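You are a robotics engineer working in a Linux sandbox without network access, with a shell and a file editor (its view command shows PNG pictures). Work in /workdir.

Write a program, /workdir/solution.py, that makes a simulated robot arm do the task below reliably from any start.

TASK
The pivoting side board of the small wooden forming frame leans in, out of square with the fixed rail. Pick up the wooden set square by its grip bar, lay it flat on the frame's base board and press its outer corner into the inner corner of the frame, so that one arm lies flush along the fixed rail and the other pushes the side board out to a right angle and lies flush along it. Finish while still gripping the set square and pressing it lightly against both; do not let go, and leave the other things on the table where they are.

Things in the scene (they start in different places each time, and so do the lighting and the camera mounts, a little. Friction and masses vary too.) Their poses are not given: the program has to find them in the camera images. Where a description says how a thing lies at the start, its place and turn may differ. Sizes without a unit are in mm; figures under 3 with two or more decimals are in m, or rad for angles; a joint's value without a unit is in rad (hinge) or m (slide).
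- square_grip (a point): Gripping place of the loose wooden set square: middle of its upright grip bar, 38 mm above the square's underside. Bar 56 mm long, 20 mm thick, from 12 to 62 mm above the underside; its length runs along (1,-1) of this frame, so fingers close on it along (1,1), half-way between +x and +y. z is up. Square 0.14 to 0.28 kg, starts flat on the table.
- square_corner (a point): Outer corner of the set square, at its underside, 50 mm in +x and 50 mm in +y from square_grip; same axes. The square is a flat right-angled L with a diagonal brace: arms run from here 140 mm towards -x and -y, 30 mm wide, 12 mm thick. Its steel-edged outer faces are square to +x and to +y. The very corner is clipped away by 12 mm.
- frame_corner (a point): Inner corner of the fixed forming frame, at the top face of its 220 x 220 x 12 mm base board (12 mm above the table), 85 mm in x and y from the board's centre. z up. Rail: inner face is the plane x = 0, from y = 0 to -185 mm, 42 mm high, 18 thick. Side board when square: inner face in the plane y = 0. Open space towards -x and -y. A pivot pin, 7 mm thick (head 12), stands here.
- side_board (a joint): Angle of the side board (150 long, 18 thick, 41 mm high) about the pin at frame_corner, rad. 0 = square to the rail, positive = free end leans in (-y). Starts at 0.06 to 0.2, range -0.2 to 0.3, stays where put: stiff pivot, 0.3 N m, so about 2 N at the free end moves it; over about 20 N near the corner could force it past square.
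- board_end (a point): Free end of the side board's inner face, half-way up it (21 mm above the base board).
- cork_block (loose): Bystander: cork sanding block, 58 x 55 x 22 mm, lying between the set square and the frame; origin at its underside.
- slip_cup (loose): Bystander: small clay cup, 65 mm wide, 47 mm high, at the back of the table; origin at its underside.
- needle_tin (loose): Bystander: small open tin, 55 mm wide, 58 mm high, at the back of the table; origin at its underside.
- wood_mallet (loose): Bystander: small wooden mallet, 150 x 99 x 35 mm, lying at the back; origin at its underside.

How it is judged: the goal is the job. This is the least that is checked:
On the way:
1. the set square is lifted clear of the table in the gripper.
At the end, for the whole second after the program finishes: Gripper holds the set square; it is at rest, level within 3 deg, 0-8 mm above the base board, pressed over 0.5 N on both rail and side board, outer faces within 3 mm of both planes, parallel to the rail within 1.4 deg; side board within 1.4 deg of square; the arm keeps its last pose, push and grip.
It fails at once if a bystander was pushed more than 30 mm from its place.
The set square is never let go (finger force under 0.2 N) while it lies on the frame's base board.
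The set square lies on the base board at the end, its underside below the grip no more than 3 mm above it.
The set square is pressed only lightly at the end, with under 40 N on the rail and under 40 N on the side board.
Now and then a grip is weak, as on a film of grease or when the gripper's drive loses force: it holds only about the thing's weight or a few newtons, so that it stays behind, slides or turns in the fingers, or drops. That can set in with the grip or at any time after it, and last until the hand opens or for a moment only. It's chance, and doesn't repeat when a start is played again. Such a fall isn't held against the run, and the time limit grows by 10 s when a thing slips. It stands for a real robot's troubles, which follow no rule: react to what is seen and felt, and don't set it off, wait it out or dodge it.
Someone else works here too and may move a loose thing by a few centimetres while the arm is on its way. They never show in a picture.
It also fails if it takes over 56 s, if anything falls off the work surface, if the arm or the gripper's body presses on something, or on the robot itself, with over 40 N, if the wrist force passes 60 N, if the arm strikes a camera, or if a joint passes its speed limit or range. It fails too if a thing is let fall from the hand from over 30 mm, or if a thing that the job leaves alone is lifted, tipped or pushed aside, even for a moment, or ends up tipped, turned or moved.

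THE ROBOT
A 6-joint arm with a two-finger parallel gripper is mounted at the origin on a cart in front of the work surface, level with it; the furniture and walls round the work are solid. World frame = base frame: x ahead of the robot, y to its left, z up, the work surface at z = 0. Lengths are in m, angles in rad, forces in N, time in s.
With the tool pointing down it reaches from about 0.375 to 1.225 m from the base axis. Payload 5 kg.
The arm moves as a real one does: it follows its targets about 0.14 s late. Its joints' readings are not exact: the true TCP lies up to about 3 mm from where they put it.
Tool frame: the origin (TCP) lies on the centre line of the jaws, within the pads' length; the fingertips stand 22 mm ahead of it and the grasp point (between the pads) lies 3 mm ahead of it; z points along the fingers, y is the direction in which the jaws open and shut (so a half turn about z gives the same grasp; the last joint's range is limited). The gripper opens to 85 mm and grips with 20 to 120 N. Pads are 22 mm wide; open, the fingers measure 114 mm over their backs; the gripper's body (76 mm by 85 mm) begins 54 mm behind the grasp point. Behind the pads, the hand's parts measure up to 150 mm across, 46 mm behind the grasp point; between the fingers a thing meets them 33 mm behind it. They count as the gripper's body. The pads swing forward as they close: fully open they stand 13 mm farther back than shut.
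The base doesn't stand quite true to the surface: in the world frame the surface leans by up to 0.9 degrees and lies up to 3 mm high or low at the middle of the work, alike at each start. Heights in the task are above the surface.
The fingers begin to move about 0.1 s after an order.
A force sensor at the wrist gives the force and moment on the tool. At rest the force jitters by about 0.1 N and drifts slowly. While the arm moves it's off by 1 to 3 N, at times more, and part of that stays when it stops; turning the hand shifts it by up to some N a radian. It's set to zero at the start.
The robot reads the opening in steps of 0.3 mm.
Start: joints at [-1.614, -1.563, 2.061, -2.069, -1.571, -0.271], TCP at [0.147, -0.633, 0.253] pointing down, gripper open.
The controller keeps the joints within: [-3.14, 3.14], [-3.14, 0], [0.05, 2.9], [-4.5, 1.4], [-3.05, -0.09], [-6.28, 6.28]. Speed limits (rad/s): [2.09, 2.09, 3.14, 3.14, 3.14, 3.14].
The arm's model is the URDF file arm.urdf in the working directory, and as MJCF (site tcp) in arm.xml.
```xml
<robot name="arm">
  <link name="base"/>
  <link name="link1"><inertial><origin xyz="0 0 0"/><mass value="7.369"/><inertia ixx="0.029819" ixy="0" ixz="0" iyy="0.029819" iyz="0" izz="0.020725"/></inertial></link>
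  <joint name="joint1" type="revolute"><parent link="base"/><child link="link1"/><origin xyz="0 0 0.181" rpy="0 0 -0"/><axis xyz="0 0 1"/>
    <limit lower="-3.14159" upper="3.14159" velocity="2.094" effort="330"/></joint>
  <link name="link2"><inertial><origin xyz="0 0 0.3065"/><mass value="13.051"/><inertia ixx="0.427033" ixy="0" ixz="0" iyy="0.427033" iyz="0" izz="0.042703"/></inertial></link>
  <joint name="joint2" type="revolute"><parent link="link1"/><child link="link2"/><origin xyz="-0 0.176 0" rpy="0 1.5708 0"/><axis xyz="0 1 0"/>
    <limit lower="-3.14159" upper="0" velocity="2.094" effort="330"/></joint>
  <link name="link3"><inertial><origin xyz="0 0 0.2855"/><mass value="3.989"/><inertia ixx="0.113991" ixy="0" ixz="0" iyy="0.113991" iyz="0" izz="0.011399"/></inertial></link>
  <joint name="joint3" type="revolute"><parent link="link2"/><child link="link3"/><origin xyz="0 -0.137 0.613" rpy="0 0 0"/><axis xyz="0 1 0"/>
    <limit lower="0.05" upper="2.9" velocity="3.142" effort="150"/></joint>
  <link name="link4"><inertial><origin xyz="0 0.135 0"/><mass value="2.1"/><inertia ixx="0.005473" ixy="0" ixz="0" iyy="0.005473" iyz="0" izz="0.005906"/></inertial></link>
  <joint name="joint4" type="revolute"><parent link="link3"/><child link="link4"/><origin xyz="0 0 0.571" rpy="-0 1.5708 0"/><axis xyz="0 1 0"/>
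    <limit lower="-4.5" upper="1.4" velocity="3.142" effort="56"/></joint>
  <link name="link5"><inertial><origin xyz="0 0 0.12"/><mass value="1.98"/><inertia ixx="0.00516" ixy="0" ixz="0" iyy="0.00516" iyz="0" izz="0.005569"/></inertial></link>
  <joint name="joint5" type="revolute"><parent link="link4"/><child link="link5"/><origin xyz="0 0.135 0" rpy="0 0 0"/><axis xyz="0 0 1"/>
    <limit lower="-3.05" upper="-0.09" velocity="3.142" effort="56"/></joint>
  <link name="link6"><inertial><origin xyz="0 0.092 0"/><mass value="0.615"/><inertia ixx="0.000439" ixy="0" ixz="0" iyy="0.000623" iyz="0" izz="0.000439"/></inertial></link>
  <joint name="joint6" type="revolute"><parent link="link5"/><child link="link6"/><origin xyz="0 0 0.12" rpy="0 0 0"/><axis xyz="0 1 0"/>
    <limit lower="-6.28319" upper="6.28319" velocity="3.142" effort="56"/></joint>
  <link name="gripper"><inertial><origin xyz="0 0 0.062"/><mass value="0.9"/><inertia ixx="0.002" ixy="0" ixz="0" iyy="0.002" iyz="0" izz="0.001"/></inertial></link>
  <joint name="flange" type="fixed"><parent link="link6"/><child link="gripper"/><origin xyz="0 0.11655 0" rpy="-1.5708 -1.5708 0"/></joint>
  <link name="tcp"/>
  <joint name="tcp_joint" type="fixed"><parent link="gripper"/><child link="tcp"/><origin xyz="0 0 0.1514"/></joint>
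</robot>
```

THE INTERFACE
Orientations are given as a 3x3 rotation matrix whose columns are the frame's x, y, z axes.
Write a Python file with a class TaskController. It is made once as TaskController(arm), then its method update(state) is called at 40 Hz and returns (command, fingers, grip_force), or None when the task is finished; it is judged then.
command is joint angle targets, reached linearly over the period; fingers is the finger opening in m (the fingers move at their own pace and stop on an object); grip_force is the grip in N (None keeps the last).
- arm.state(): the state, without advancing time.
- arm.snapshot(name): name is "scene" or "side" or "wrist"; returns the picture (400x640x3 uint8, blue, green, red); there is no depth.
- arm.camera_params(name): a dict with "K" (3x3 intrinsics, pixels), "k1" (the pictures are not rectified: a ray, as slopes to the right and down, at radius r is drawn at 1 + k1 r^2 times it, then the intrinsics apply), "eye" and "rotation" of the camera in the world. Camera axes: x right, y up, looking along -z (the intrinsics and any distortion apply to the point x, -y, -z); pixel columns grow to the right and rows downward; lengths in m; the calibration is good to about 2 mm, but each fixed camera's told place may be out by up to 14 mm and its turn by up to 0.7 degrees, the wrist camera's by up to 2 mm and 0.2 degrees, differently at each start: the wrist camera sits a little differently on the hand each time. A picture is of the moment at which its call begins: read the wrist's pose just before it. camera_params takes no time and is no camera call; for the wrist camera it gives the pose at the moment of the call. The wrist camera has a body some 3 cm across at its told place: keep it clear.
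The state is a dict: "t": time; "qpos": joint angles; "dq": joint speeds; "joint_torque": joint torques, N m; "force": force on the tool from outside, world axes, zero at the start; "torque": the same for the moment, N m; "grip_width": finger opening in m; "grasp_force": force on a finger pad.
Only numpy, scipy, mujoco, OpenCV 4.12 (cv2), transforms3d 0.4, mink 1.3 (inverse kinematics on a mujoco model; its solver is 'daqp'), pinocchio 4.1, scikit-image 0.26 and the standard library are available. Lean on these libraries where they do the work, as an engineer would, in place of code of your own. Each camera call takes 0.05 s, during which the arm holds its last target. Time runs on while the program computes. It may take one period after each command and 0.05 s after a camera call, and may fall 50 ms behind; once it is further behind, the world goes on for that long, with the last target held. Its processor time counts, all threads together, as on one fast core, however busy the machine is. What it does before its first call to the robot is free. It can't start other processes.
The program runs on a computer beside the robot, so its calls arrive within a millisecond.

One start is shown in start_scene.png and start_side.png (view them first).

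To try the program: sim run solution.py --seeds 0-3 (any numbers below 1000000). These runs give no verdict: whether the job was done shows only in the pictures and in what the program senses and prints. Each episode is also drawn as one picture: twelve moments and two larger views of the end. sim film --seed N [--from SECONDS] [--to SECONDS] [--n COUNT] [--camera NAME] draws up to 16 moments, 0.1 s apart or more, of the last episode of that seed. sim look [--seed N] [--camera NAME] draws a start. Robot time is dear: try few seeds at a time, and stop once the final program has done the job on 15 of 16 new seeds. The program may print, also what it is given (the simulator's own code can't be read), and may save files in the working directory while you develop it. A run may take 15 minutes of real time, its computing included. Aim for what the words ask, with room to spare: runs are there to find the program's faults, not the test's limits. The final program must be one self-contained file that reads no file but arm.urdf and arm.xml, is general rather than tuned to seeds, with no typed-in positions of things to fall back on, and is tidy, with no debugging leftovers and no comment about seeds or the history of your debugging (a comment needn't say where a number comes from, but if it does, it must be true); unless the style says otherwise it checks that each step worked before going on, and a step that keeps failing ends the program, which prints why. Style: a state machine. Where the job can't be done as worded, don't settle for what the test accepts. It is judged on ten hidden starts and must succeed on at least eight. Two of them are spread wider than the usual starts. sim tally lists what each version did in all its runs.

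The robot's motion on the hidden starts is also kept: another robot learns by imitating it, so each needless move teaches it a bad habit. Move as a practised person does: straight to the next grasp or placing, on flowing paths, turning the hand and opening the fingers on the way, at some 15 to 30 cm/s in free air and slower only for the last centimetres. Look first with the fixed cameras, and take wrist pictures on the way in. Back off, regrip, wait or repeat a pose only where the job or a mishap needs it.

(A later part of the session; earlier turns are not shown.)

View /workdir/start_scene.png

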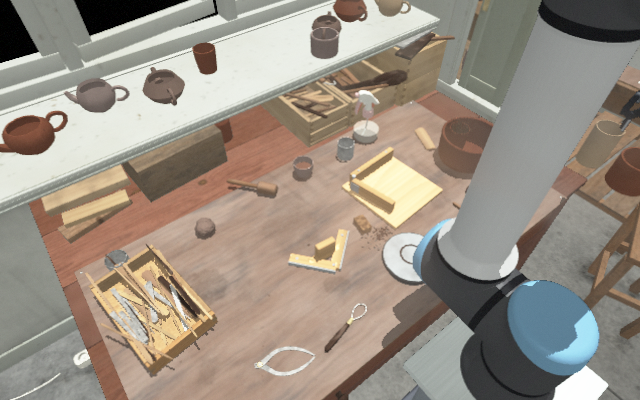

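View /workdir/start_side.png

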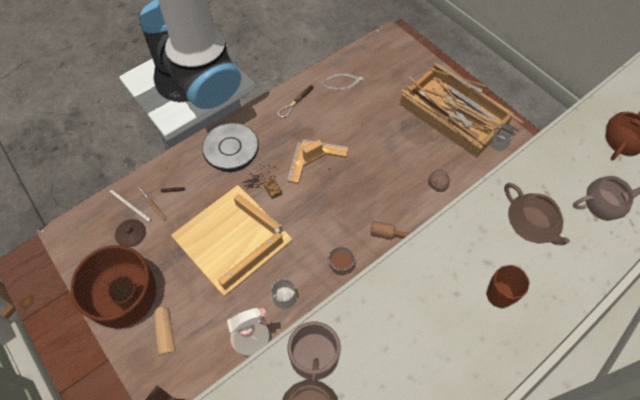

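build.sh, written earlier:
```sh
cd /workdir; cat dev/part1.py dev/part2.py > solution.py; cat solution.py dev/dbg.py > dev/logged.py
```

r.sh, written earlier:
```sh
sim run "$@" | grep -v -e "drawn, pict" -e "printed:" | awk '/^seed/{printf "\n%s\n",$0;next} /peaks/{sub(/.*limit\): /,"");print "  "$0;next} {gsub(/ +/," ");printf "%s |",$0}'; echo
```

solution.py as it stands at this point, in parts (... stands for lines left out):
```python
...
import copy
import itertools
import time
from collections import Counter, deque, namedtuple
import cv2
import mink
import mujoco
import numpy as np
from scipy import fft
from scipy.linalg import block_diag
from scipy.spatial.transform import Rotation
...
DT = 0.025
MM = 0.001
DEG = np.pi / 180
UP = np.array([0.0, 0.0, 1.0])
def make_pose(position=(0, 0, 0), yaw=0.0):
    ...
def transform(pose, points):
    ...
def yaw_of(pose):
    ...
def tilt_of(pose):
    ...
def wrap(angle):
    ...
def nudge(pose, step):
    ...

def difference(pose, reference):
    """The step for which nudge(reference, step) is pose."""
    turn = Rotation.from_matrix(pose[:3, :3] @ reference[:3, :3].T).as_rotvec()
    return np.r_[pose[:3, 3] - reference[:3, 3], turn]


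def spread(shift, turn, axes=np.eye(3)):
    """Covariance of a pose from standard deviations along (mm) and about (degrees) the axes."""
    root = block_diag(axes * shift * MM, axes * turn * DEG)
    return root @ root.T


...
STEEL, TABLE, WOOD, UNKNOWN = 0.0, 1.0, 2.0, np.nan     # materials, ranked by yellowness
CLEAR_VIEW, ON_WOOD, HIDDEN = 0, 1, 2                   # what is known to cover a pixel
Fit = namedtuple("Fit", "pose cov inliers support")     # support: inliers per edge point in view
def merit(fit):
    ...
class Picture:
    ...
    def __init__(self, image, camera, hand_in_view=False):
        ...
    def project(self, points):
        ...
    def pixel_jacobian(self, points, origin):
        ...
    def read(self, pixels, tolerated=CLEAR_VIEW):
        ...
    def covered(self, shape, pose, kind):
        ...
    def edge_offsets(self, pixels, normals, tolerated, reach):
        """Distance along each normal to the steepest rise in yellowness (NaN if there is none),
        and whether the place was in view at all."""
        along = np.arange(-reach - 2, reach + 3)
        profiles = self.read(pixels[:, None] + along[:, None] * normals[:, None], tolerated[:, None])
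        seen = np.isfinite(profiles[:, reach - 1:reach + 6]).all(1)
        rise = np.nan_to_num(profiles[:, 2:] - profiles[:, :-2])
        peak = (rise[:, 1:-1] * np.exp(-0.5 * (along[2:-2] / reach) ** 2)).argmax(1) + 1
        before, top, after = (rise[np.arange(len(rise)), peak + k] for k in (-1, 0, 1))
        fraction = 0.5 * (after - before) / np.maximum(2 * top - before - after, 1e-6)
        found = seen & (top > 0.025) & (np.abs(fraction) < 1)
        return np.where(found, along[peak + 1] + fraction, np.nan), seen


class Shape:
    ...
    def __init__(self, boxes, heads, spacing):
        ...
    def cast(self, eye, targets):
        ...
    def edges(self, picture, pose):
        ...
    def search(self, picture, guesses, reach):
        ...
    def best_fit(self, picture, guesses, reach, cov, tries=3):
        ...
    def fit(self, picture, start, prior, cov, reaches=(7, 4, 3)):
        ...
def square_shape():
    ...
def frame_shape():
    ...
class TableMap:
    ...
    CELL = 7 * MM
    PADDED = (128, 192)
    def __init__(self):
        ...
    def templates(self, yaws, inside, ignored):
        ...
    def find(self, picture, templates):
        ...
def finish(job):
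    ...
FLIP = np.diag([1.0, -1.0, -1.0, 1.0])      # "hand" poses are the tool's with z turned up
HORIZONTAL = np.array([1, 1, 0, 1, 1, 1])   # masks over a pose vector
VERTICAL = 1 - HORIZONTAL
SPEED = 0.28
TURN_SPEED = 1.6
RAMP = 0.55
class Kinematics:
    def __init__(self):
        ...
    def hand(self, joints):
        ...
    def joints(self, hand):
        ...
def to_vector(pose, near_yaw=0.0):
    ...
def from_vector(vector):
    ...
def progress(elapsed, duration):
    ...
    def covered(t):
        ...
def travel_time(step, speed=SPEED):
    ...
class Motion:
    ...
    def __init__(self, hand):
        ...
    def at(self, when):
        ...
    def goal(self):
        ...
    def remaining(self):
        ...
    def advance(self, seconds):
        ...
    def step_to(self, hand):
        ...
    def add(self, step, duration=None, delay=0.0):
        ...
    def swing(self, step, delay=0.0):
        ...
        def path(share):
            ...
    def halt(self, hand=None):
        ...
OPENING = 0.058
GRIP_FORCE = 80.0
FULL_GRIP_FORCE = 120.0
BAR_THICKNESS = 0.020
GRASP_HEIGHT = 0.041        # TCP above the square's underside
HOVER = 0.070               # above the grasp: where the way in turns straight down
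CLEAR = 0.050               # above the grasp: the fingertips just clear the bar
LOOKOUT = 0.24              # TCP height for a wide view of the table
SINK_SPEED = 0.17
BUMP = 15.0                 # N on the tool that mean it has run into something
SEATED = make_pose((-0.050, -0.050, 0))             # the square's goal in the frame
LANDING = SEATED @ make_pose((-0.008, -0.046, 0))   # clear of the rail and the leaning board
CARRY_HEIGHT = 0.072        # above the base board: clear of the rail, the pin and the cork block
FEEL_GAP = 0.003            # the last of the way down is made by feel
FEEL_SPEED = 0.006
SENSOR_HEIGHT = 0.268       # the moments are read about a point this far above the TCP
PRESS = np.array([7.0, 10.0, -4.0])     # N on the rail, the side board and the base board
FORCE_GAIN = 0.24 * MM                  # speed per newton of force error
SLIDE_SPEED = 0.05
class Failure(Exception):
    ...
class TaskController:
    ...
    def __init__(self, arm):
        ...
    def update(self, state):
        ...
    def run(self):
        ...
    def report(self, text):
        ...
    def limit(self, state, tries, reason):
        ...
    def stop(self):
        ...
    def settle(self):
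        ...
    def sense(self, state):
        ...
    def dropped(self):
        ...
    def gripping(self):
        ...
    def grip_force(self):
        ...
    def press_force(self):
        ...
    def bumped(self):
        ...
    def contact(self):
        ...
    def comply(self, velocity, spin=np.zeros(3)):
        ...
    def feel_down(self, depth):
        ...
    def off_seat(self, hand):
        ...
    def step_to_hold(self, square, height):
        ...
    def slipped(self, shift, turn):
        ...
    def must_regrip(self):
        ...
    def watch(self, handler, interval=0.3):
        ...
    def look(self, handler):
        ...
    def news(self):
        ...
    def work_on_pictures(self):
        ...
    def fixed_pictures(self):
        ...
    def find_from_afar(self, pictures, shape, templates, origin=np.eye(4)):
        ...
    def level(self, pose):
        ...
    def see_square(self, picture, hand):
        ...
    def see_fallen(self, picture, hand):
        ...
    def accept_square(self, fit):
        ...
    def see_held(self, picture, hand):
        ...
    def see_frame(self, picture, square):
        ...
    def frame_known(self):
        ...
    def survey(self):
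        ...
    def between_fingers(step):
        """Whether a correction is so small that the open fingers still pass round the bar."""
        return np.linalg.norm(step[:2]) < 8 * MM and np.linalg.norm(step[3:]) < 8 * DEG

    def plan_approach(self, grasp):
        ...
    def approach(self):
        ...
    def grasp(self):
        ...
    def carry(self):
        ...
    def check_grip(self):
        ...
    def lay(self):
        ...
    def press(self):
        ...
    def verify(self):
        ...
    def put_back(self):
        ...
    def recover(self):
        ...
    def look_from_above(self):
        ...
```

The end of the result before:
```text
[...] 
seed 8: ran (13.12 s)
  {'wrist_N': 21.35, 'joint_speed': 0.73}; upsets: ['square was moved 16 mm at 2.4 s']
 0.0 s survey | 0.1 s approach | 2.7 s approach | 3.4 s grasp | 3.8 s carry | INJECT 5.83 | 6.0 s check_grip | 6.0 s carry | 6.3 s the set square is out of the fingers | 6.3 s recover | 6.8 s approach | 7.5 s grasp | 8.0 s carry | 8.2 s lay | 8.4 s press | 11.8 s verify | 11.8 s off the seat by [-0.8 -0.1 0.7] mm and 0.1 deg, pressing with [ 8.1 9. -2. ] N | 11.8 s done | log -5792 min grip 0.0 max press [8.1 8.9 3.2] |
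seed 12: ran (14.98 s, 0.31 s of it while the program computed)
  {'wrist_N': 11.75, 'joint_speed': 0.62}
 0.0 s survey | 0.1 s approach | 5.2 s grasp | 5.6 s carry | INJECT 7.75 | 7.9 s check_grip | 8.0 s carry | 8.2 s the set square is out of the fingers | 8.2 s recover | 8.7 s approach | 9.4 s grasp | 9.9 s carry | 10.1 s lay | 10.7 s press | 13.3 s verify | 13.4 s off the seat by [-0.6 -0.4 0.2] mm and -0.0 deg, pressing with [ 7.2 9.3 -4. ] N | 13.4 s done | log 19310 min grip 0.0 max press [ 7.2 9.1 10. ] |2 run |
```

```bash
cd /workdir; echo 'mk slideB 0.97 0.07 0.0215; mk dropE 0.35 0.25 0.03' >> dev/build.sh; sh dev/build.sh; sh dev/r.sh dev/slide.py --seeds 7; sh dev/r.sh dev/slideB.py --seeds 13,14
cat > dev/board.py <<'E'
import sys,pickle,glob; sys.path.insert(0,'/workdir'); from solution import *
ims=[]
for f in sorted(glob.glob('dev/log/*.pkl')):
    D=pickle.load(open(f,'rb')); d=D['log'][-1]
    if d['name'] not in('done','verify'): continue
    n,st,p,im=D['pics'][-1]; F=d['frame']
    if transform(np.linalg.inv(F),p['eye'])[0]>-0.05: continue
    pic=Picture(im,p); u,v=np.meshgrid(np.arange(-.16,.02,.0003),np.arange(.035,-.025,-.0003))
    uv=pic.project(transform(F,np.stack([u,v,u*0+.042],-1))).astype(np.float32)
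    o=cv2.remap(im,uv,None,cv2.INTER_CUBIC)
    for y in (0,.018):
        for x in range(0,600,25): cv2.circle(o,(x,round((.035-y)/.0003)),1,(0,0,255),-1)
    cv2.putText(o,f[8:-4],(5,190),0,.6,(255,0,0),2); ims.append(o)
ims=ims[:12]
if len(ims)%2: ims.append(ims[0]*0)
cv2.imwrite('dev/p.png',np.vstack([np.hstack(ims[i:i+2]) for i in range(0,len(ims),2)]))
E
python3 dev/board.py
```

View /workdir/dev/p.png

```text

seed 7: ran (14.79 s, 0.12 s of it while the program computed)
  {'wrist_N': 11.84, 'joint_speed': 0.68}
 0.0 s survey | 0.2 s approach | 4.2 s grasp | 4.7 s carry | 4.9 s check_grip | 5.0 s put_back | 5.0 s recover | 5.3 s approach | 5.9 s grasp | 6.4 s carry | INJECT 7.71 | 7.9 s check_grip | 8.0 s carry | 9.5 s lay | 10.2 s press | 13.4 s verify | 13.4 s off the seat by [-0.2 -0.3 -0. ] mm and -0.1 deg, pressing with [ 6.9 9.5 -4.2] N | 13.4 s done | log -11559 min grip 42.7 max press [7. 9.1 9.5] |1 run |

seed 13: ran (23.18 s, 0.13 s of it while the program computed)
  {'wrist_N': 12.04, 'joint_speed': 0.5}; upsets: ['square was moved 32 mm at 4.0 s']
 0.0 s survey | 0.2 s approach | 5.1 s grasp | 5.6 s carry | INJECT 7.91 | 8.0 s check_grip | 8.1 s carry | 8.1 s check_grip | 8.4 s put_back | 11.8 s recover | 12.2 s approach | 12.8 s grasp | 13.3 s carry | 13.5 s check_grip | 13.6 s put_back | 13.6 s recover | 13.9 s approach | 14.6 s grasp | 15.0 s carry | 18.2 s lay | 18.8 s press | 21.8 s verify | 21.8 s off the seat by [-0.3 -0.2 -0.2] mm and -0.1 deg, pressing with [ 7.1 9.7 -4. ] N | 21.8 s done | log 5125 min grip 0.0 max press [7.2 9.3 9.1] |
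seed 14: ran (22.85 s, 0.45 s of it while the program computed)
  {'wrist_N': 11.92, 'joint_speed': 0.4}
 0.0 s survey | 0.2 s approach | 5.3 s grasp | 5.7 s carry | INJECT 8.21 | 8.4 s check_grip | 8.9 s put_back | 12.3 s recover | 12.6 s approach | 13.3 s grasp | 13.7 s carry | 17.1 s lay | 17.6 s press | 21.1 s verify | 21.2 s off the seat by [-0.5 -0. 0.4] mm and 0.1 deg, pressing with [ 7.4 9.3 -3.4] N | 21.2 s done | log 7811 min grip 78.0 max press [7.7 8.9 8.9] |2 run |
```

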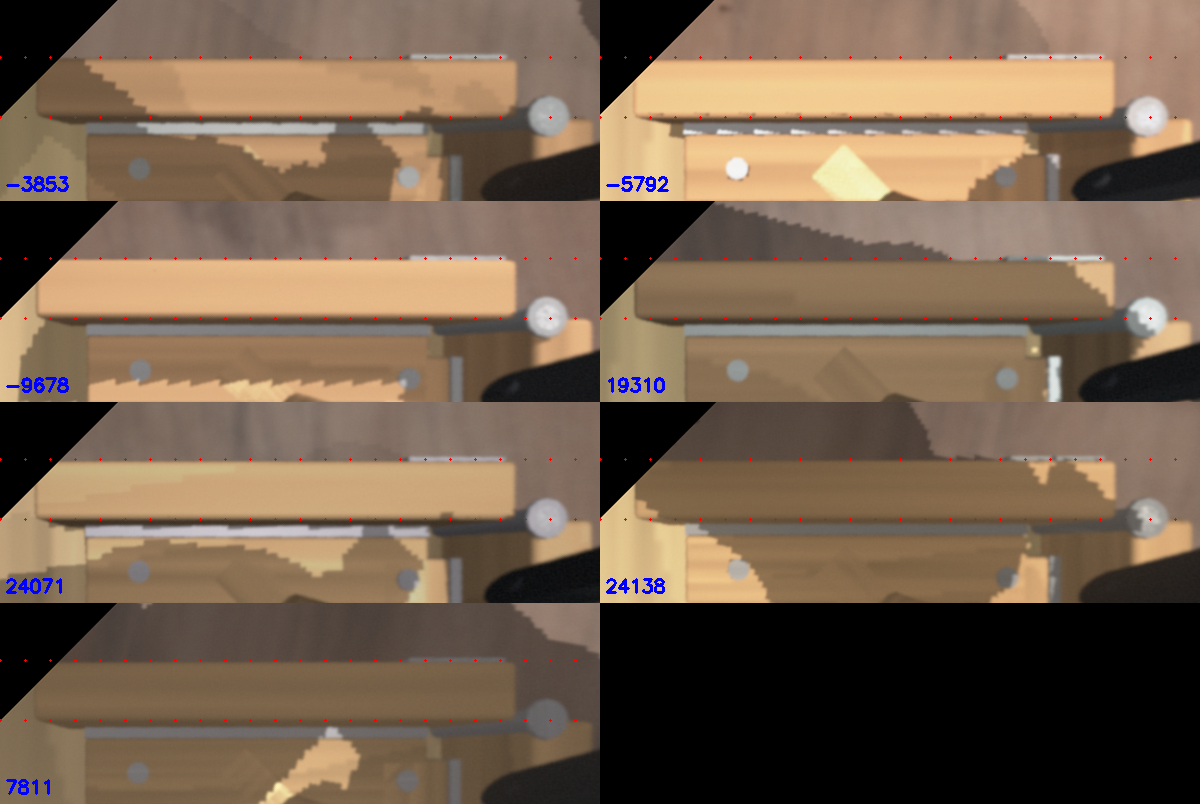

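```bash
cd /workdir; sed -n '/^# -* the job/,$p' solution.py; awk 'length>100{print FILENAME": "FNR": "length}' solution.py; python3 - <<'E'
import pickle,glob,numpy as np
for f in sorted(glob.glob('dev/log/*.pkl')):
    D=pickle.load(open(f,'rb'))
    print(f[8:-4].rjust(7),[(k,n,round(float(s),2)) for e,k,p,c,n,s in D['fits'][:4]])
E
python3 dev/show.py 7811 log 17 22 5
```

```text
# ----------------------------------------------------------------------------------- the job

OPENING = 0.058
GRIP_FORCE = 80.0
FULL_GRIP_FORCE = 120.0
BAR_THICKNESS = 0.020
GRASP_HEIGHT = 0.041        # TCP above the square's underside
HOVER = 0.070               # above the grasp: where the way in turns straight down
CLEAR = 0.050               # above the grasp: the fingertips just clear the bar
LOOKOUT = 0.24              # TCP height for a wide view of the table
SINK_SPEED = 0.17
BUMP = 15.0                 # N on the tool that mean it has run into something

SEATED = make_pose((-0.050, -0.050, 0))             # the square's goal in the frame
LANDING = SEATED @ make_pose((-0.008, -0.046, 0))   # clear of the rail and the leaning board
CARRY_HEIGHT = 0.072        # above the base board: clear of the rail, the pin and the cork block
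FEEL_GAP = 0.003            # the last of the way down is made by feel
FEEL_SPEED = 0.006
SENSOR_HEIGHT = 0.268       # the moments are read about a point this far above the TCP

PRESS = np.array([7.0, 10.0, -4.0])     # N on the rail, the side board and the base board
FORCE_GAIN = 0.24 * MM                  # speed per newton of force error
SLIDE_SPEED = 0.05


class Failure(Exception):
    """A step cannot be done; the message says why."""


class TaskController:
    """State machine.  Each state is a generator that yields once a control period and returns
    the next state.

        survey -> approach -> grasp -> carry -> lay -> press -> verify

    A change in the hold leads to check_grip, and from there to carry or put_back.  A square that
    is put back, dropped or lost from sight leads to recover, and from there to approach.
    """

    def __init__(self, arm):
        self.kinematics = Kinematics()
        self.table_map = TableMap()
        self.square_shape, self.frame_shape = square_shape(), frame_shape()
        self.arm = arm
        self.frame = self.frame_cov = None
        self.square = None                  # where it lies, or lay before it was picked up
        self.home = None                    # where it was first picked up
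        self.in_hand = self.as_gripped = None
        self.seen = self.fresh = False      # the last picture showed the square; it is news
        self.opening = OPENING
        self.visits = Counter()
        self.hands, self.wrenches = deque(maxlen=5), deque(maxlen=5)
        self.tare = np.zeros(6)
        self.wanted = self.shutter = self.job = None
        self.last_picture = -np.inf
        self.sense(arm.state())
        self.kinematics.commanded.update(self.state["qpos"])
        self.motion = Motion(self.hand)
        self.machine = self.run()

    def update(self, state):
        self.sense(state)
        self.work_on_pictures()
        if next(self.machine, True):
            return None
        # The target is held during a picture: lead it by half that time to keep the move even.
        self.shutter, self.wanted = self.wanted, None
        self.motion.advance(DT)
        target = self.motion.at(self.motion.clock + (DT if self.shutter else 0))
        return self.kinematics.joints(from_vector(target)), self.opening, self.grip_force()

    def run(self):
        state = self.survey
        while state:
            self.report(state.__name__)
            self.visits[state.__name__] += 1
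            self.wanted = self.job = None
            self.fresh = False
            steps = state()
            try:
                while True:
                    next(steps)
                    yield
                    if self.dropped():
                        self.report("the set square is out of the fingers")
                        state = self.recover
                        break
            except StopIteration as end:
                state = end.value
            except Failure as failure:
                self.report(f"stopped: {failure}")
                return

    def report(self, text):
        print(f"{self.state['t']:5.1f} s  {text}")

    def limit(self, state, tries, reason):
        if self.visits[state.__name__] > tries:
            raise Failure(reason)

    def stop(self):
        """Stop at the present height, letting the sideways motion run out."""
        self.motion.halt()
        self.motion.origin[2] = self.hand[2, 3]

    def settle(self):
        """Let the planned strokes run out."""
        while self.motion.remaining > 0:
            yield

    # Touch

    def sense(self, state):
        self.state = state
        self.hand = self.kinematics.hand(state["qpos"])
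        self.hands.append(self.hand)
        self.wrenches.append(np.r_[state["force"], state["torque"]])

    def dropped(self):
        return self.in_hand is not None and self.state["grip_width"] < 0.6 * BAR_THICKNESS

    def gripping(self):
        return (abs(self.state["grip_width"] - BAR_THICKNESS) < 4 * MM
                and self.state["grasp_force"] > 0.5 * GRIP_FORCE)

    def grip_force(self):
        """Squeeze as hard as the gripper can while the hold on the square feels weak."""
        weak = self.in_hand is not None and self.state["grasp_force"] < 0.8 * GRIP_FORCE
        return FULL_GRIP_FORCE if weak else GRIP_FORCE

    def press_force(self):
        """Firmer on the side board at each new try; gentler if it would prise a weak grip open."""
        force = PRESS + [0, 2 * (self.visits["press"] - 1), 0]
        return force * np.clip(self.state["grasp_force"] / np.linalg.norm(force[:2]), 0.55, 1)

    def bumped(self):
        return np.linalg.norm(self.state["force"]) > BUMP

    def contact(self):
        """Force that the square exerts, and moment on it about its origin, in the frame's axes."""
        force, moment = np.split(self.wrenches[-1] - self.tare, 2)
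        lever = transform(self.hand, SENSOR_HEIGHT * UP) - (self.hand @ self.in_hand)[:3, 3]
        axes = self.frame[:3, :3]
        return -force @ axes, (moment + np.cross(lever, force)) @ axes

    def comply(self, velocity, spin=np.zeros(3)):
        """Move the target for one period, in the frame's axes, turning about the square's origin."""
        velocity, spin = self.frame[:3, :3] @ velocity, self.frame[:3, :3] @ spin
        lever = -self.hand[:3, :3] @ self.in_hand[:3, 3]
        self.motion.origin = self.motion.origin + DT * np.r_[velocity + np.cross(spin, lever), spin]

    def feel_down(self, depth):
        """Generator: lower the square until it touches; says whether it did within depth."""
        for tick in range(round(depth / FEEL_SPEED / DT)):
            if tick == 5:
                self.tare = np.mean(self.wrenches, axis=0)
            if tick > 5 and -self.contact()[0][2] > 1.5:
                self.motion.halt(self.hand)
                return True
            self.comply(-FEEL_SPEED * UP)
            yield
        return False

    def off_seat(self, hand):
        """Pose vector of the held square relative to its seat in the frame."""
        return to_vector(np.linalg.inv(self.frame @ SEATED) @ hand @ self.in_hand)

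    def step_to_hold(self, square, height):
        """The step that brings the held square to a height above the given pose."""
        return self.motion.step_to(square @ make_pose(height * UP) @ np.linalg.inv(self.in_hand))

    def slipped(self, shift, turn):
        slip = difference(self.in_hand, self.as_gripped)
        return np.linalg.norm(slip[:3]) > shift or np.linalg.norm(slip[3:]) > turn

    def must_regrip(self):
        """Any weakness counts while the square's place on the table is the nearer one to go to;
        after that only a slip that leaves too little hold to finish with."""
        to_home, to_frame = (np.linalg.norm((place - self.hand)[:2, 3])
                             for place in (self.home, self.frame @ LANDING))
        if to_home < to_frame:
            return not self.gripping() or self.slipped(7 * MM, 4 * DEG)
        return self.slipped(22 * MM, 10 * DEG)

    # Sight

    def watch(self, handler, interval=0.3):
        """Ask for a wrist picture for handler, unless one is in work or was taken just now."""
        if not self.job and self.motion.clock - self.last_picture >= interval:
            self.wanted = handler

    def look(self, handler):
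        """Generator: have one wrist picture taken and handled."""
        self.wanted = handler
        yield
        while self.job:
            yield

    def news(self):
        """True once after each picture that showed the square."""
        fresh, self.fresh = self.fresh, False
        return fresh and self.seen

    def work_on_pictures(self):
        """Take the picture asked for, and give its handler a slice of the period."""
        if self.shutter:
            camera, hand = self.arm.camera_params("wrist"), self.hand
            image = self.arm.snapshot("wrist")
            deadline = time.process_time() + 0.035
            self.sense(self.arm.state())
            self.motion.advance(2 * DT)
            self.last_picture = self.motion.clock
            self.job = self.shutter(Picture(image, camera, hand_in_view=True), hand)
        else:
            deadline = time.process_time() + 0.014
        while self.job and time.process_time() < deadline:
            if next(self.job, True):
                self.job, self.fresh = None, True

    def fixed_pictures(self):
        return [Picture(self.arm.snapshot(name), self.arm.camera_params(name))
                for name in ("scene", "side")]

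    def find_from_afar(self, pictures, shape, templates, origin=np.eye(4)):
        """Pose of a thing on the table from the fixed cameras' pictures, or None."""
        cov, fits = spread((20, 20, 1), (0.5, 0.5, 10)), []
        for picture in pictures:
            guess = self.table_map.find(picture, templates) @ origin
            fits.append(finish(shape.fit(picture, guess, guess, cov, (5, 3, 3))))
        fits = sorted((fit for fit in fits if fit.support > 0.7 and fit.inliers > 60),
                      key=lambda fit: -fit.support)
        if not fits:
            return None
        apart = difference(fits[-1].pose, fits[0].pose)
        agree = np.linalg.norm(apart[:3]) < 0.06 and abs(apart[5]) < 5 * DEG
        return nudge(fits[0].pose, apart / 2 * agree)

    def level(self, pose):
        """The pose laid parallel to the table, whose lean the frame shows."""
        vector = to_vector(pose)
        vector[3:5] = to_vector(self.frame)[3:5]
        return from_vector(vector)

    def see_square(self, picture, hand):
        """Picture handler: locate the square where it lies, allowing for its having been moved."""
        view = picture.covered(self.frame_shape, self.frame, ON_WOOD)
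        flat = tilt_of(self.square) < 3 * DEG
        prior, tilt = (self.level(self.square), 0.1) if flat else (self.square, 2)
        cov = spread((30, 30, 3), (tilt, tilt, 15))
        fit = yield from self.square_shape.fit(view, prior, prior, cov)
        if fit.support < 0.8:
            guesses = [nudge(prior, np.r_[0, 0, 0, 0, 0, turn * DEG]) for turn in range(-24, 25, 6)]
            other = yield from self.square_shape.best_fit(view, guesses, 0.06, cov)
            fit = max(fit, other, key=merit)
        self.accept_square(fit)
        yield from self.see_frame(picture, self.square)

    def see_fallen(self, picture, hand):
        """Picture handler: locate a square that may have turned, or lie aslant on something."""
        view = picture.covered(self.frame_shape, self.frame, ON_WOOD)
        flat = [(0, 0, 0), (12 * MM, 0, 0)]
        aslant = [(height * MM, tilt * DEG * np.cos(towards), tilt * DEG * np.sin(towards))
                  for height, tilt in ((12, 12), (25, 26)) for towards in np.arange(6) * np.pi / 3]
        x, y, *_, yaw = to_vector(self.square)
        cov = spread((30, 30, 12), (8, 8, 15))
        start = make_pose((x, y, 0), yaw)
        fit = yield from self.square_shape.fit(view, start, start, cov)
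        for rests, tries in ((flat, 3), (aslant, 10)):
            if fit.support > 0.8 and fit.inliers > 100:
                break
            guesses = [from_vector(np.r_[x, y, rest, yaw + turn * DEG])
                       for rest in rests for turn in range(-40, 41, 8)]
            other = yield from self.square_shape.best_fit(view, guesses, 0.09, cov, tries)
            fit = max(fit, other, key=merit)
        self.accept_square(fit)

    def accept_square(self, fit):
        lowest = transform(fit.pose, np.vstack(self.square_shape.box_corners))[:, 2].min()
        self.seen = fit.support > 0.6 and fit.inliers > 80 and -12 * MM < lowest < 30 * MM
        if self.seen:
            self.square = fit.pose

    def see_held(self, picture, hand):
        """Picture handler: locate the square in the hand, then the frame.  Between the pads the
        square can only slide (hand x and z) and turn about the jaws' axis (hand y)."""
        view = picture.covered(self.frame_shape, self.frame, ON_WOOD)
        expected, axes = hand @ self.in_hand, hand[:3, :3]
        fit = yield from self.square_shape.fit(view, expected, expected,
                                               spread((4, 2, 4), (0.1, 0.1, 1), axes))
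        if fit.support < 0.7:
            slips = [np.r_[0, 0, sag * MM, 0, turn * DEG, 0]
                     for sag in range(-36, 7, 6) for turn in (-16, -8, 0, 8, 16)]
            guesses = [hand @ nudge(np.eye(4), slip) @ self.in_hand for slip in slips]
            other = yield from self.square_shape.best_fit(view, guesses, 0.012,
                                                          spread((8, 3, 8), (0.1, 5, 2), axes))
            if other.support > 0.75 and other.inliers > 1.2 * fit.inliers:
                fit = other
        self.seen = fit.support > 0.55 and fit.inliers > 50    # the rail may hide some edges
        if self.seen:
            self.in_hand = np.linalg.inv(hand) @ fit.pose
        yield from self.see_frame(picture, hand @ self.in_hand)

    def see_frame(self, picture, square):
        """Refine the frame's pose.  Older sightings fade: the arm's errors change as it moves."""
        view = picture.covered(self.square_shape, square, HIDDEN)
        start, cov = self.frame, self.frame_cov + spread((1.5, 1.5, 0.8), (0.1, 0.1, 0.1))
        if not self.frame_known():
            start, = yield from self.frame_shape.search(view, [self.frame], 0.03)
        fit = yield from self.frame_shape.fit(view, start, self.frame, cov)
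        if fit.support > 0.75 and fit.inliers > 35:
            self.frame, self.frame_cov = fit.pose, fit.cov

    def frame_known(self):
        return np.trace(self.frame_cov[:2, :2]) < (2.5 * MM) ** 2

    # States

    def survey(self):
        """Find the square and the frame with the fixed cameras."""
        self.limit(self.survey, 3, "the fixed cameras do not show the set square and the frame")
        pictures = self.fixed_pictures()
        self.square = self.find_from_afar(pictures, self.square_shape, self.table_map.square)
        self.frame = self.find_from_afar(pictures, self.frame_shape, self.table_map.frame,
< truncated lines 324-353 >
...ASP_HEIGHT * UP, yaw) for yaw in (-45 * DEG, 135 * DEG)),
                   key=lambda grip: abs(motion.step_to(self.square @ grip)[5]))
        entry = self.plan_approach(self.square @ grip)
        while motion.remaining > 0.15 or self.job:
            if self.news():
                correction = motion.step_to(self.square @ grip)
                needed = max(travel_time(correction), 0.4)
                if not self.between_fingers(correction) and motion.clock + needed > entry + 0.3:
                    low = motion.at(motion.clock)[2] < motion.goal[2] + CLEAR
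                    motion.halt(self.hand if low else None)
                    return self.approach
                motion.add(correction, needed)
            if motion.clock > entry and not self.seen and not self.job:
                motion.halt(self.hand)
                return self.recover
            if motion.clock > entry and self.bumped():
                motion.halt(self.hand)
                motion.add((self.square[2, 3] + GRASP_HEIGHT + HOVER - self.hand[2, 3]) * VERTICAL)
                yield from self.settle()
                return self.recover
            if entry - 1.0 < motion.clock < entry + 0.3:
                self.watch(self.see_square)
            yield
        return self.grasp

    def grasp(self):
        """Close on the bar, and check the grip by its width and force."""
        self.limit(self.grasp, 5, "the set square does not stay in the fingers")
        self.opening = 0.0
        for _ in range(45):
            yield
            if self.gripping():
                break
        else:
            self.report("no firm grip on the bar")
            return self.recover
        if self.home is None:
            self.home = self.square
        self.in_hand = np.linalg.inv(from_vector(self.motion.goal)) @ self.square
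        yield from self.look(self.see_held)
        self.as_gripped = self.in_hand
        return self.carry

    def carry(self):
        """Lift the square, take it over the frame and lower it, watching both on the way."""
        self.limit(self.carry, 10, "cannot bring the set square down on the base board")
        motion, firm = self.motion, self.gripping()
        step = self.step_to_hold(self.frame @ LANDING, CARRY_HEIGHT)
        if self.between_fingers(2 * step):
            height = FEEL_GAP
            lifted = arrival = motion.clock
            step = self.step_to_hold(self.frame @ LANDING, height)
            motion.add(step, travel_time(step, 0.1))
        else:
            # Away from its first place the square may lie close to the frame: lift it clear first.
            height, overlap = CARRY_HEIGHT, 0.5 if self.visits["carry"] == 1 else 0.2
            rise = motion.add(step * VERTICAL, travel_time(step * VERTICAL, 0.21))
            lifted = motion.clock + rise
            arrival = motion.clock + motion.add(step * HORIZONTAL, delay=rise - overlap)
        while height > FEEL_GAP or motion.remaining > 0.05:
            if self.gripping() != firm or self.must_regrip():
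                return self.check_grip
            if motion.clock > lifted and self.bumped():
                self.report("the set square has run into something")
                motion.halt(self.hand)
                motion.add(0.02 * VERTICAL)
                yield from self.settle()
                return self.check_grip
            if self.news():
                correction = self.step_to_hold(self.frame @ LANDING, height)
                if height == FEEL_GAP and correction[2] > FEEL_GAP:
                    return self.check_grip
                duration = motion.add(correction, max(travel_time(correction), 0.4))
                if np.linalg.norm(correction[:2]) > 4 * MM:
                    arrival = max(arrival, motion.clock + duration)
            if height > FEEL_GAP and motion.clock > max(arrival - 0.5, lifted):
                if self.frame_known():
                    height = FEEL_GAP
                    motion.add(self.step_to_hold(self.frame @ LANDING, height), 0.95)
                elif motion.clock > arrival + 2:
                    raise Failure("the wrist camera does not show the frame")
            if height > FEEL_GAP or motion.remaining > 0.3:
                self.watch(self.see_held)
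            yield
        return self.lay

    def check_grip(self):
        """The hold has changed: stop, and see how the square sits before going on."""
        self.stop()
        for _ in range(3):
            firm = self.gripping()
            yield from self.look(self.see_held)
            if self.seen and self.gripping() == firm:
                break
        return self.put_back if self.must_regrip() or not self.seen else self.carry

    def lay(self):
        """Feel for the base board, taking a last close look at the frame."""
        self.watch(self.see_held, interval=0)
        if not (yield from self.feel_down(0.012)):
            self.report("no base board felt under the set square")
            return self.carry
        return self.press

    def press(self):
        """Slide the square up to the rail and along it, pushing the side board out, until it
        stops in the corner.  It is quick while the corner is far, and led by force at the end."""
        self.limit(self.press, 4, "the set square does not come to lie flush in the corner")
        steady = 0
        for tick in range(round(6 / DT)):
            force, moment = self.contact()
            offset = self.off_seat(from_vector(self.motion.origin))
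            error = self.press_force() - force
            velocity = FORCE_GAIN * error
            rush = np.clip(4.5 * (-offset[:2] - [1.2 * MM, 0.5 * MM]), 0, SLIDE_SPEED)
            velocity[:2] += rush * min(tick / 12, 1) * np.clip(error[:2] / 3, 0, 1)
            spin = np.r_[0, 0, np.clip(-2 * offset[5], -2 * DEG, 2 * DEG)]
            if offset[1] < -4 * MM and force[2] < -1.5:
                # Roll about the point of contact until the square bears below its grip.
                bearing = np.linalg.norm(moment[:2]) / -force[2]
                rate = np.clip((bearing - 0.025) / 0.03, 0, 1) * 1.4 * DEG
                spin[:2] = rate * moment[:2] / np.linalg.norm(moment[:2])
                velocity[2] -= rate * min(bearing, 0.09)
            self.comply(velocity, spin)
            steady = steady + 1 if np.abs(error[:2]).max() < 1.3 and force[2] < -0.5 else 0
            if steady >= 5:
                break
            yield
        return self.verify

    def verify(self):
        """Check by picture and by force that the square is seated."""
        yield from self.look(self.see_held)
        force, offset = self.contact()[0], self.off_seat(self.hand)
        self.report(f"off the seat by {np.round(offset[:3] / MM, 1)} mm and "
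                    f"{offset[5] / DEG:.1f} deg, pressing with {np.round(force, 1)} N")
        flush = np.abs(offset[:2]).max() < 1.8 * MM and abs(offset[5]) < 0.7 * DEG
        if flush and np.all(force[:2] > 0.6 * self.press_force()[:2]):
            self.report("done")
            return None
        return self.press

    def put_back(self):
        """Set a slipping square down where it was found, to grip it afresh."""
        motion = self.motion
        if np.linalg.norm(self.step_to_hold(self.home, 0)[:2]) > 0.015:
            step = self.step_to_hold(self.home, CARRY_HEIGHT + 0.012)
            risen = motion.add(step * VERTICAL)
            motion.add(step * HORIZONTAL, delay=0.5 * risen)
            while motion.remaining > 0.3:
                if self.news():
                    motion.add(self.step_to_hold(self.home, CARRY_HEIGHT + 0.012), 0.3)
                self.watch(self.see_held)
                yield
        if self.step_to_hold(self.home, 0)[2] < -2 * MM:
            motion.add(self.step_to_hold(self.home, FEEL_GAP))
            while motion.remaining > 0 or self.job:
                if self.news():
                    motion.add(self.step_to_hold(self.home, FEEL_GAP), 0.3)
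                if motion.remaining > 0.4:
                    self.watch(self.see_held)
                yield
            yield from self.feel_down(2 * FEEL_GAP)
        return self.recover

    def recover(self):
        """Open the hand and find the square again: from here, from higher up, then from afar."""
        self.limit(self.recover, 6, "the set square keeps getting away")
        self.stop()
        if self.in_hand is not None:
            self.square, self.in_hand = self.hands[0] @ self.in_hand, None
        self.opening = OPENING
        for _ in range(40):
            yield
            if self.state["grip_width"] > OPENING - 15 * MM:
                break
        yield from self.look(self.see_fallen)
        if not self.seen:
            yield from self.look_from_above()
        if not self.seen:
            self.square = self.find_from_afar(self.fixed_pictures(), self.square_shape,
                                              self.table_map.square)
            if self.square is not None:
                yield from self.look_from_above()
        if not self.seen:
            raise Failure("cannot find the set square")
        if tilt_of(self.square) > 40 * DEG:
            raise Failure("the set square lies too steeply to be gripped")
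        return self.approach

    def look_from_above(self):
        """Generator: look from high up, standing back so that the fingers hide little."""
        above = make_pose((*self.square[:2, 3], LOOKOUT), self.motion.goal[5])
        step = self.motion.step_to(above @ make_pose((-0.06, 0, 0)))
        risen = self.motion.add(step * VERTICAL)
        self.motion.add(step * HORIZONTAL, delay=0.5 * risen)
        yield from self.settle()
        yield from self.look(self.see_fallen)
solution.py: 138: 101
solution.py: 601: 101
 -11559 [('S', 237, 0.89), ('S', 281, 0.98), ('F', 170, 0.98), ('F', 97, 1.0)]
  -2730 [('S', 227, 0.85), ('S', 257, 0.87), ('F', 126, 1.0), ('F', 133, 1.0)]
  -3853 [('S', 246, 0.93), ('S', 244, 0.87), ('F', 66, 0.38), ('F', 135, 1.0)]
  -5792 [('S', 243, 0.91), ('S', 260, 0.91), ('F', 171, 0.98), ('F', 133, 1.0)]
  -8766 [('S', 234, 0.9), ('S', 237, 0.88), ('F', 91, 0.54), ('F', 133, 1.0)]
  -9678 [('S', 193, 0.77), ('S', 249, 0.86), ('F', 129, 1.0), ('F', 133, 1.0)]
  15023 [('S', 244, 0.92), ('S', 246, 0.99), ('F', 130, 1.0), ('F', 133, 1.0)]
  15222 [('S', 268, 1.0), ('S', 243, 0.87), ('F', 170, 0.97), ('F', 95, 1.0)]
  19310 [('S', 257, 0.95), ('S', 278, 0.97), ('F', 169, 0.98), ('F', 96, 1.0)]
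  24071 [('S', 246, 0.92), ('S', 265, 0.92), ('F', 171, 1.0), ('F', 132, 1.0)]
  24138 [('S', 290, 0.99), ('S', 188, 0.74), ('F', 176, 0.99), ('F', 134, 1.0)]
   4499 [('S', 238, 0.92), ('S', 257, 0.91), ('F', 129, 1.0), ('F', 133, 1.0)]
   5125 [('S', 253, 0.89), ('S', 283, 0.98), ('F', 171, 0.98), ('F', 95, 1.0)]
   7811 [('S', 265, 0.96), ('S', 255, 0.94), ('F', 174, 0.99), ('F', 135, 1.0)]
   9418 [('S', 257, 0.95), ('S', 271, 0.97), ('F', 174, 0.99), ('F', 135, 1.0)]
17.06 carry w19.1 g78.0  [ 581.6 -206.3   54.5    0.4   -0.2  145. ] v0.03 [-0.4  0.3 -1.9]
17.23 lay w19.1 g78.0  [ -8.09 -45.79   2.87   0.07   0.01   0.01] [ 0.17 -0.14 -0.44] [ 0.3 -0.  -0.7] [-0.1  -0.13 -0.  ]
17.36 lay w19.1 g78.0  [ -8.03 -45.86   2.44   0.06   0.     0.01] [ 0.1  -0.07 -0.76] [-0.1 -0.1 -0. ] [-0.02  0.04 -0.01]
17.48 lay w19.1 g78.0  [ -8.02 -45.87   1.78   0.06   0.     0.01] [ 0.09 -0.07 -0.85] [ 0.   0.2 -0.2] [ 0.06 -0.01  0.01]
17.61 lay w19.1 g78.0  [ -8.03 -45.87   1.03   0.06   0.     0.01] [ 0.1  -0.07 -0.86] [0.1 0.2 0. ] [ 0.07 -0.03 -0.  ]
17.73 press w19.1 g78.8  [ -7.88 -45.92   0.75   0.07  -0.01   0.01] [0.41 1.4  0.05] [ 1.5 -0.1 -5.5] [0.24 0.01 0.07]
17.86 press w19.1 g78.3  [ -7.36 -44.82   0.79   0.16  -0.01   0.  ] [ 1.25  4.42 -0.12] [ 0.8  0.7 -1.3] [ 0.13 -0.1   0.03]
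17.98 press w19.1 g78.4  [ -5.8  -41.56   0.7    0.24  -0.05  -0.  ] [ 1.16  7.39 -0.28] [-0.   0.9 -2.7] [0.18 0.2  0.03]
18.11 press w19.1 g78.8  [ -3.85 -36.25   0.6    0.32  -0.05  -0.  ] [ 0.28  8.42 -0.47] [-0.7  1.8 -5.2] [0.2  0.52 0.02]
18.23 press w19.1 g78.9  [ -2.33 -30.21   0.56   0.41   0.03  -0.  ] [-0.67  8.72 -0.44] [ 0.2  2.8 -6.4] [ 0.14  0.08 -0.  ]
18.36 press w19.1 g78.9  [ -1.4  -23.83   0.57   0.46   0.09  -0.  ] [-1.38  8.69 -0.46] [ 0.6  3.1 -6.1] [ 0.18 -0.23  0.  ]
18.48 press w19.1 g78.8  [ -0.98 -17.44   0.57   0.5    0.07   0.  ] [-1.51  8.42 -0.47] [-0.1  4.7 -5. ] [0.01 0.11 0.24]
18.61 press w19.1 g78.9  [ -0.78 -11.4    0.56   0.55   0.07  -0.01] [-1.19  6.31 -0.44] [ 2.5  5.  -5.9] [-0.14 -0.17  0.07]
18.73 press w19.1 g79.3  [-0.75 -7.04  0.56  0.53  0.07 -0.01] [-0.77  4.08 -0.37] [ 5.8  6.2 -8.4] [-0.06 -0.29  0.04]
18.86 press w19.1 g79.3  [-0.76 -4.37  0.57  0.51  0.06 -0.01] [-0.47  2.57 -0.27] [ 6.3  6.4 -7.4] [ 0.06 -0.31  0.07]
18.98 press w19.1 g79.1  [-0.78 -2.79  0.59  0.52  0.07 -0.01] [-0.25  1.65 -0.22] [ 5.5  5.9 -5.9] [ 0.06 -0.25  0.05]
19.11 press w19.1 g79.0  [-0.78 -1.89  0.59  0.53  0.07 -0.01] [-0.1   1.13 -0.19] [ 5.3  5.7 -4.9] [ 0.06 -0.23  0.05]
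19.23 press w19.1 g79.0  [-0.78 -1.39  0.6   0.53  0.08 -0.01] [-0.01  0.85 -0.17] [ 5.6  5.7 -4.8] [ 0.05 -0.23  0.06]
19.36 press w19.1 g79.0  [-0.77 -1.14  0.61  0.53  0.08 -0.02] [ 0.03  0.72 -0.16] [ 6.1  5.9 -4.8] [ 0.06 -0.26  0.06]
19.48 press w19.1 g79.0  [-0.77 -0.97  0.61  0.53  0.08 -0.02] [ 0.06  0.69 -0.13] [ 6.2  5.8 -4.7] [ 0.02 -0.25  0.07]
19.61 press w19.1 g79.0  [-0.77 -0.82  0.61  0.53  0.09 -0.02] [ 0.07  0.67 -0.12] [ 6.4  5.6 -4.6] [-0.03 -0.28  0.06]
19.73 press w19.1 g79.0  [-0.77 -0.67  0.61  0.54  0.09 -0.02] [ 0.09  0.66 -0.11] [ 6.4  5.7 -4.4] [-0.01 -0.27  0.06]
19.86 press w19.1 g79.0  [-0.77 -0.53  0.61  0.54  0.09 -0.02] [ 0.1   0.65 -0.1 ] [ 6.7  5.9 -4.3] [ 0.05 -0.3   0.07]
19.98 press w19.1 g79.0  [-0.76 -0.4   0.62  0.54  0.09 -0.02] [ 0.11  0.65 -0.1 ] [ 6.8  5.9 -4.3] [ 0.02 -0.3   0.06]
20.11 press w19.1 g79.0  [-0.76 -0.27  0.63  0.54  0.09 -0.02] [ 0.11  0.65 -0.1 ] [ 7.   5.6 -4.5] [-0.06 -0.36  0.06]
20.23 press w19.1 g79.0  [-0.76 -0.14  0.63  0.54  0.09 -0.02] [ 0.12  0.64 -0.09] [ 6.8  6.  -4.2] [ 0.07 -0.31  0.05]
20.36 press w19.1 g79.0  [-0.76 -0.    0.63  0.54  0.1  -0.02] [ 0.12  0.63 -0.08] [ 6.8  5.7 -4.1] [-0.01 -0.31  0.05]
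20.48 press w19.1 g79.0  [-0.76  0.12  0.63  0.54  0.1  -0.02] [ 0.12  0.64 -0.09] [ 7.   5.7 -3.9] [-0.03 -0.33  0.05]
20.61 press w19.1 g79.0  [-0.77  0.25  0.63  0.54  0.1  -0.02] [ 0.13  0.63 -0.08] [ 6.9  5.8 -4.1] [-0.01 -0.29  0.05]
20.73 press w19.1 g78.9  [-0.76  0.34  0.64  0.53  0.1  -0.02] [ 0.12  0.65 -0.1 ] [ 6.5  7.  -3. ] [ 0.01 -0.24  0.06]
20.86 press w19.1 g78.9  [-0.74  0.35  0.65  0.52  0.1  -0.02] [ 0.11  0.7  -0.15] [ 7.   8.  -2.9] [ 0.06 -0.29  0.06]
20.98 press w19.1 g78.9  [-0.74  0.36  0.65  0.52  0.1  -0.02] [ 0.09  0.73 -0.17] [ 7.4  8.6 -3.5] [ 0.12 -0.27  0.06]
21.11 press w19.1 g78.9  [-0.74  0.38  0.64  0.51  0.1  -0.03] [ 0.07  0.75 -0.18] [ 7.6  8.9 -3.8] [ 0.11 -0.3   0.05]
```

```bash
cd /workdir; python3 - <<'E'
def rep(a,b):
    global s
    assert s.count(a)==1,(a,s.count(a)); s=s.replace(a,b)
s=open('dev/part1.py').read()
rep("        profiles = self.read(pixels[:, None] + along[:, None] * normals[:, None], tolerated[:, None])",
"        lines = pixels[:, None] + along[:, None] * normals[:, None]\n        profiles = self.read(lines, tolerated[:, None])")
rep('''def spread(''','''def within(step, shift, turn):
    return np.linalg.norm(step[:3]) < shift and np.linalg.norm(step[3:]) < turn


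def spread(''')
open('dev/part1.py','w').write(s)
s=open('dev/part3.py').read()
rep("Move the target for one period, in the frame's axes, turning about the square's origin.","Move the target for a period, in the frame's axes, turning about the square's origin.")
rep('''        slip = difference(self.in_hand, self.as_gripped)
        return np.linalg.norm(slip[:3]) > shift or np.linalg.norm(slip[3:]) > turn''','''        return not within(difference(self.in_hand, self.as_gripped), shift, turn)''')
rep("return np.linalg.norm(step[:2]) < 8 * MM and np.linalg.norm(step[3:]) < 8 * DEG","return within(step * HORIZONTAL, 8 * MM, 8 * DEG)")
rep("if self.between_fingers(2 * step):","if within(step * HORIZONTAL, 4 * MM, 3 * DEG):      # already over the landing place")
rep('''        agree = np.linalg.norm(apart[:3]) < 0.06 and abs(apart[5]) < 5 * DEG
        return nudge(fits[0].pose, apart / 2 * agree)''','''        return nudge(fits[0].pose, apart / 2) if within(apart, 0.06, 5 * DEG) else fits[0].pose''')
rep('''@ origin
''','''@ origin
            guess, = finish(shape.search(picture, [guess], 0.03))
''')
rep("fit.support > 0.7 and fit.inliers > 60","fit.support > 0.65 and fit.inliers > 60")
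rep('''        for _ in range(45):
            yield
            if self.gripping():
                break
        else:
            self.report("no firm grip on the bar")
            return self.recover
''','''        deadline = self.motion.clock + 1.2
        while not self.gripping():
            if self.state["grip_width"] < BAR_THICKNESS + 4 * MM:
                deadline = min(deadline, self.motion.clock + 0.2)
            if self.motion.clock > deadline:
                self.report("no firm grip on the bar")
                return self.recover
            yield
''')
rep('''np.clip(error[:2] / 3, 0, 1)
''','''np.clip(error[:2] / 3, 0, 1)
            velocity[1] += CREEP_SPEED * np.clip((error[1] - 2) / 1.5, 0, 1)
''')
rep("SLIDE_SPEED = 0.05\n","SLIDE_SPEED = 0.05\nCREEP_SPEED = 1.2 * MM                  # added until the corner is felt\n")
rep('''        if flush and np.all''','''        flat = abs(offset[2]) < 2.5 * MM and np.linalg.norm(offset[3:5]) < 2.5 * DEG
        if flush and flat and np.all''')
open('dev/part3.py','w').write(s)
E
sh dev/build.sh; awk 'length>100' solution.py; python3 dev/show.py -11559 log 4.6 5.3 1 | cut -c1-30 | tr '\n' ';'; echo; python3 dev/show.py 5125 log 13.3 13.8 1 | cut -c1-26| tr '\n' ';'; sh dev/r.sh dev/logged.py --seeds 20-23
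```

```text
4.61 grasp w19.1 g77.2  [ 491.;4.63 carry w19.1 g78.8  [ 491.;4.71 carry w19.1 g78.6  [ 491.;4.73 carry w19.1 g78.6  [ 491.;4.76 carry w19.1 g78.6  [ 491.;4.78 carry w19.1 g78.6  [ 491.;4.81 carry w19.1 g78.0  [ 491.;4.83 carry w19.1 g77.7  [ 491.;4.86 carry w19.7 g42.7  [ 491.;4.88 check w19.7 g25.5  [ 491.;4.91 recov w19.7 g20.6  [ 491.;4.98 recov w19.9 g18.3  [ 491.;5.01 recov w19.9 g17.9  [ 491.;5.03 recov w19.9 g17.9  [ 491.;5.06 recov w19.9 g17.7  [ 491.;5.08 recov w22.1 g0.0  [ 491.2;5.11 recov w25.7 g0.0  [ 491.1;5.13 recov w29.5 g0.0  [ 491.1;5.16 recov w33.0 g0.0  [ 491.1;5.18 recov w36.9 g0.0  [ 491.1;5.21 recov w40.7 g0.0  [ 491.1;5.23 recov w44.2 g0.0  [ 491.1;5.26 appro w48.0 g0.0  [ 491.1;
13.31 carry w19.1 g78.4  [;13.33 carry w19.1 g78.4  [;13.36 carry w19.1 g78.4  [;13.38 carry w19.1 g78.4  [;13.41 carry w19.1 g77.9  [;13.43 carry w19.1 g77.7  [;13.46 carry w19.7 g42.6  [;13.48 check w19.7 g19.5  [;13.51 check w19.9 g13.4  [;13.58 recov w19.9 g10.7  [;13.61 recov w19.9 g10.7  [;13.63 recov w19.9 g10.6  [;13.66 recov w19.9 g10.6  [;13.68 recov w19.9 g10.4  [;13.71 recov w22.4 g0.0  [ ;13.73 recov w25.9 g0.0  [ ;13.76 recov w29.5 g0.0  [ ;13.78 recov w33.3 g0.0  [ ;
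seed 20: ran (12.17 s, 0.25 s of it while the program computed)
  {'wrist_N': 12.25, 'joint_speed': 0.35}; upsets: ['square was moved 26 mm at 3.6 s']
 0.0 s survey | 0.3 s approach | 4.7 s grasp | 5.2 s carry | 7.9 s lay | 8.5 s press | 10.7 s verify | 10.8 s off the seat by [-0.5 0.1 0. ] mm and 0.1 deg, pressing with [ 7.5 9.8 -4.3] N | 10.8 s done | log -8088 min grip 78.0 max press [ 7. 9.7 10.2] |
seed 21: ran (11.13 s, 0.31 s of it while the program computed)
  {'wrist_N': 12.86, 'joint_speed': 0.29}
 0.0 s survey | 0.3 s approach | 3.4 s grasp | 3.8 s carry | 7.0 s lay | 7.5 s press | 9.6 s verify | 9.7 s off the seat by [-0.1 0.1 0.4] mm and -0.0 deg, pressing with [ 4.8 9.9 -5.9] N | 9.7 s done | log -1435 min grip 77.7 max press [ 6.4 10.3 8.8] |
seed 22: ran (11.74 s, 0.27 s of it while the program computed)
  {'wrist_N': 12.99, 'joint_speed': 0.32}
 0.0 s survey | 0.3 s approach | 4.6 s grasp | 5.1 s carry | 7.7 s lay | 8.2 s press | 10.3 s verify | 10.4 s off the seat by [-0.5 -0. 0.6] mm and 0.2 deg, pressing with [ 7.2 10.2 -4.1] N | 10.4 s done | log -19121 min grip 78.0 max press [ 7.6 10.1 11.3] |
seed 23: ran (11.37 s, 0.17 s of it while the program computed)
  {'wrist_N': 12.18, 'joint_speed': 0.71}; upsets: ['square was moved 27 mm at 2.5 s']
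 0.0 s survey | 0.3 s approach | 3.2 s approach | 4.1 s grasp | 4.5 s carry | 7.3 s lay | 7.8 s press | 10.0 s verify | 10.1 s off the seat by [-0.3 0.1 0.2] mm and 0.0 deg, pressing with [ 5.6 10. -5. ] N | 10.1 s done | log -4101 min grip 78.0 max press [ 7. 10.1 8.6] |4 run |
```

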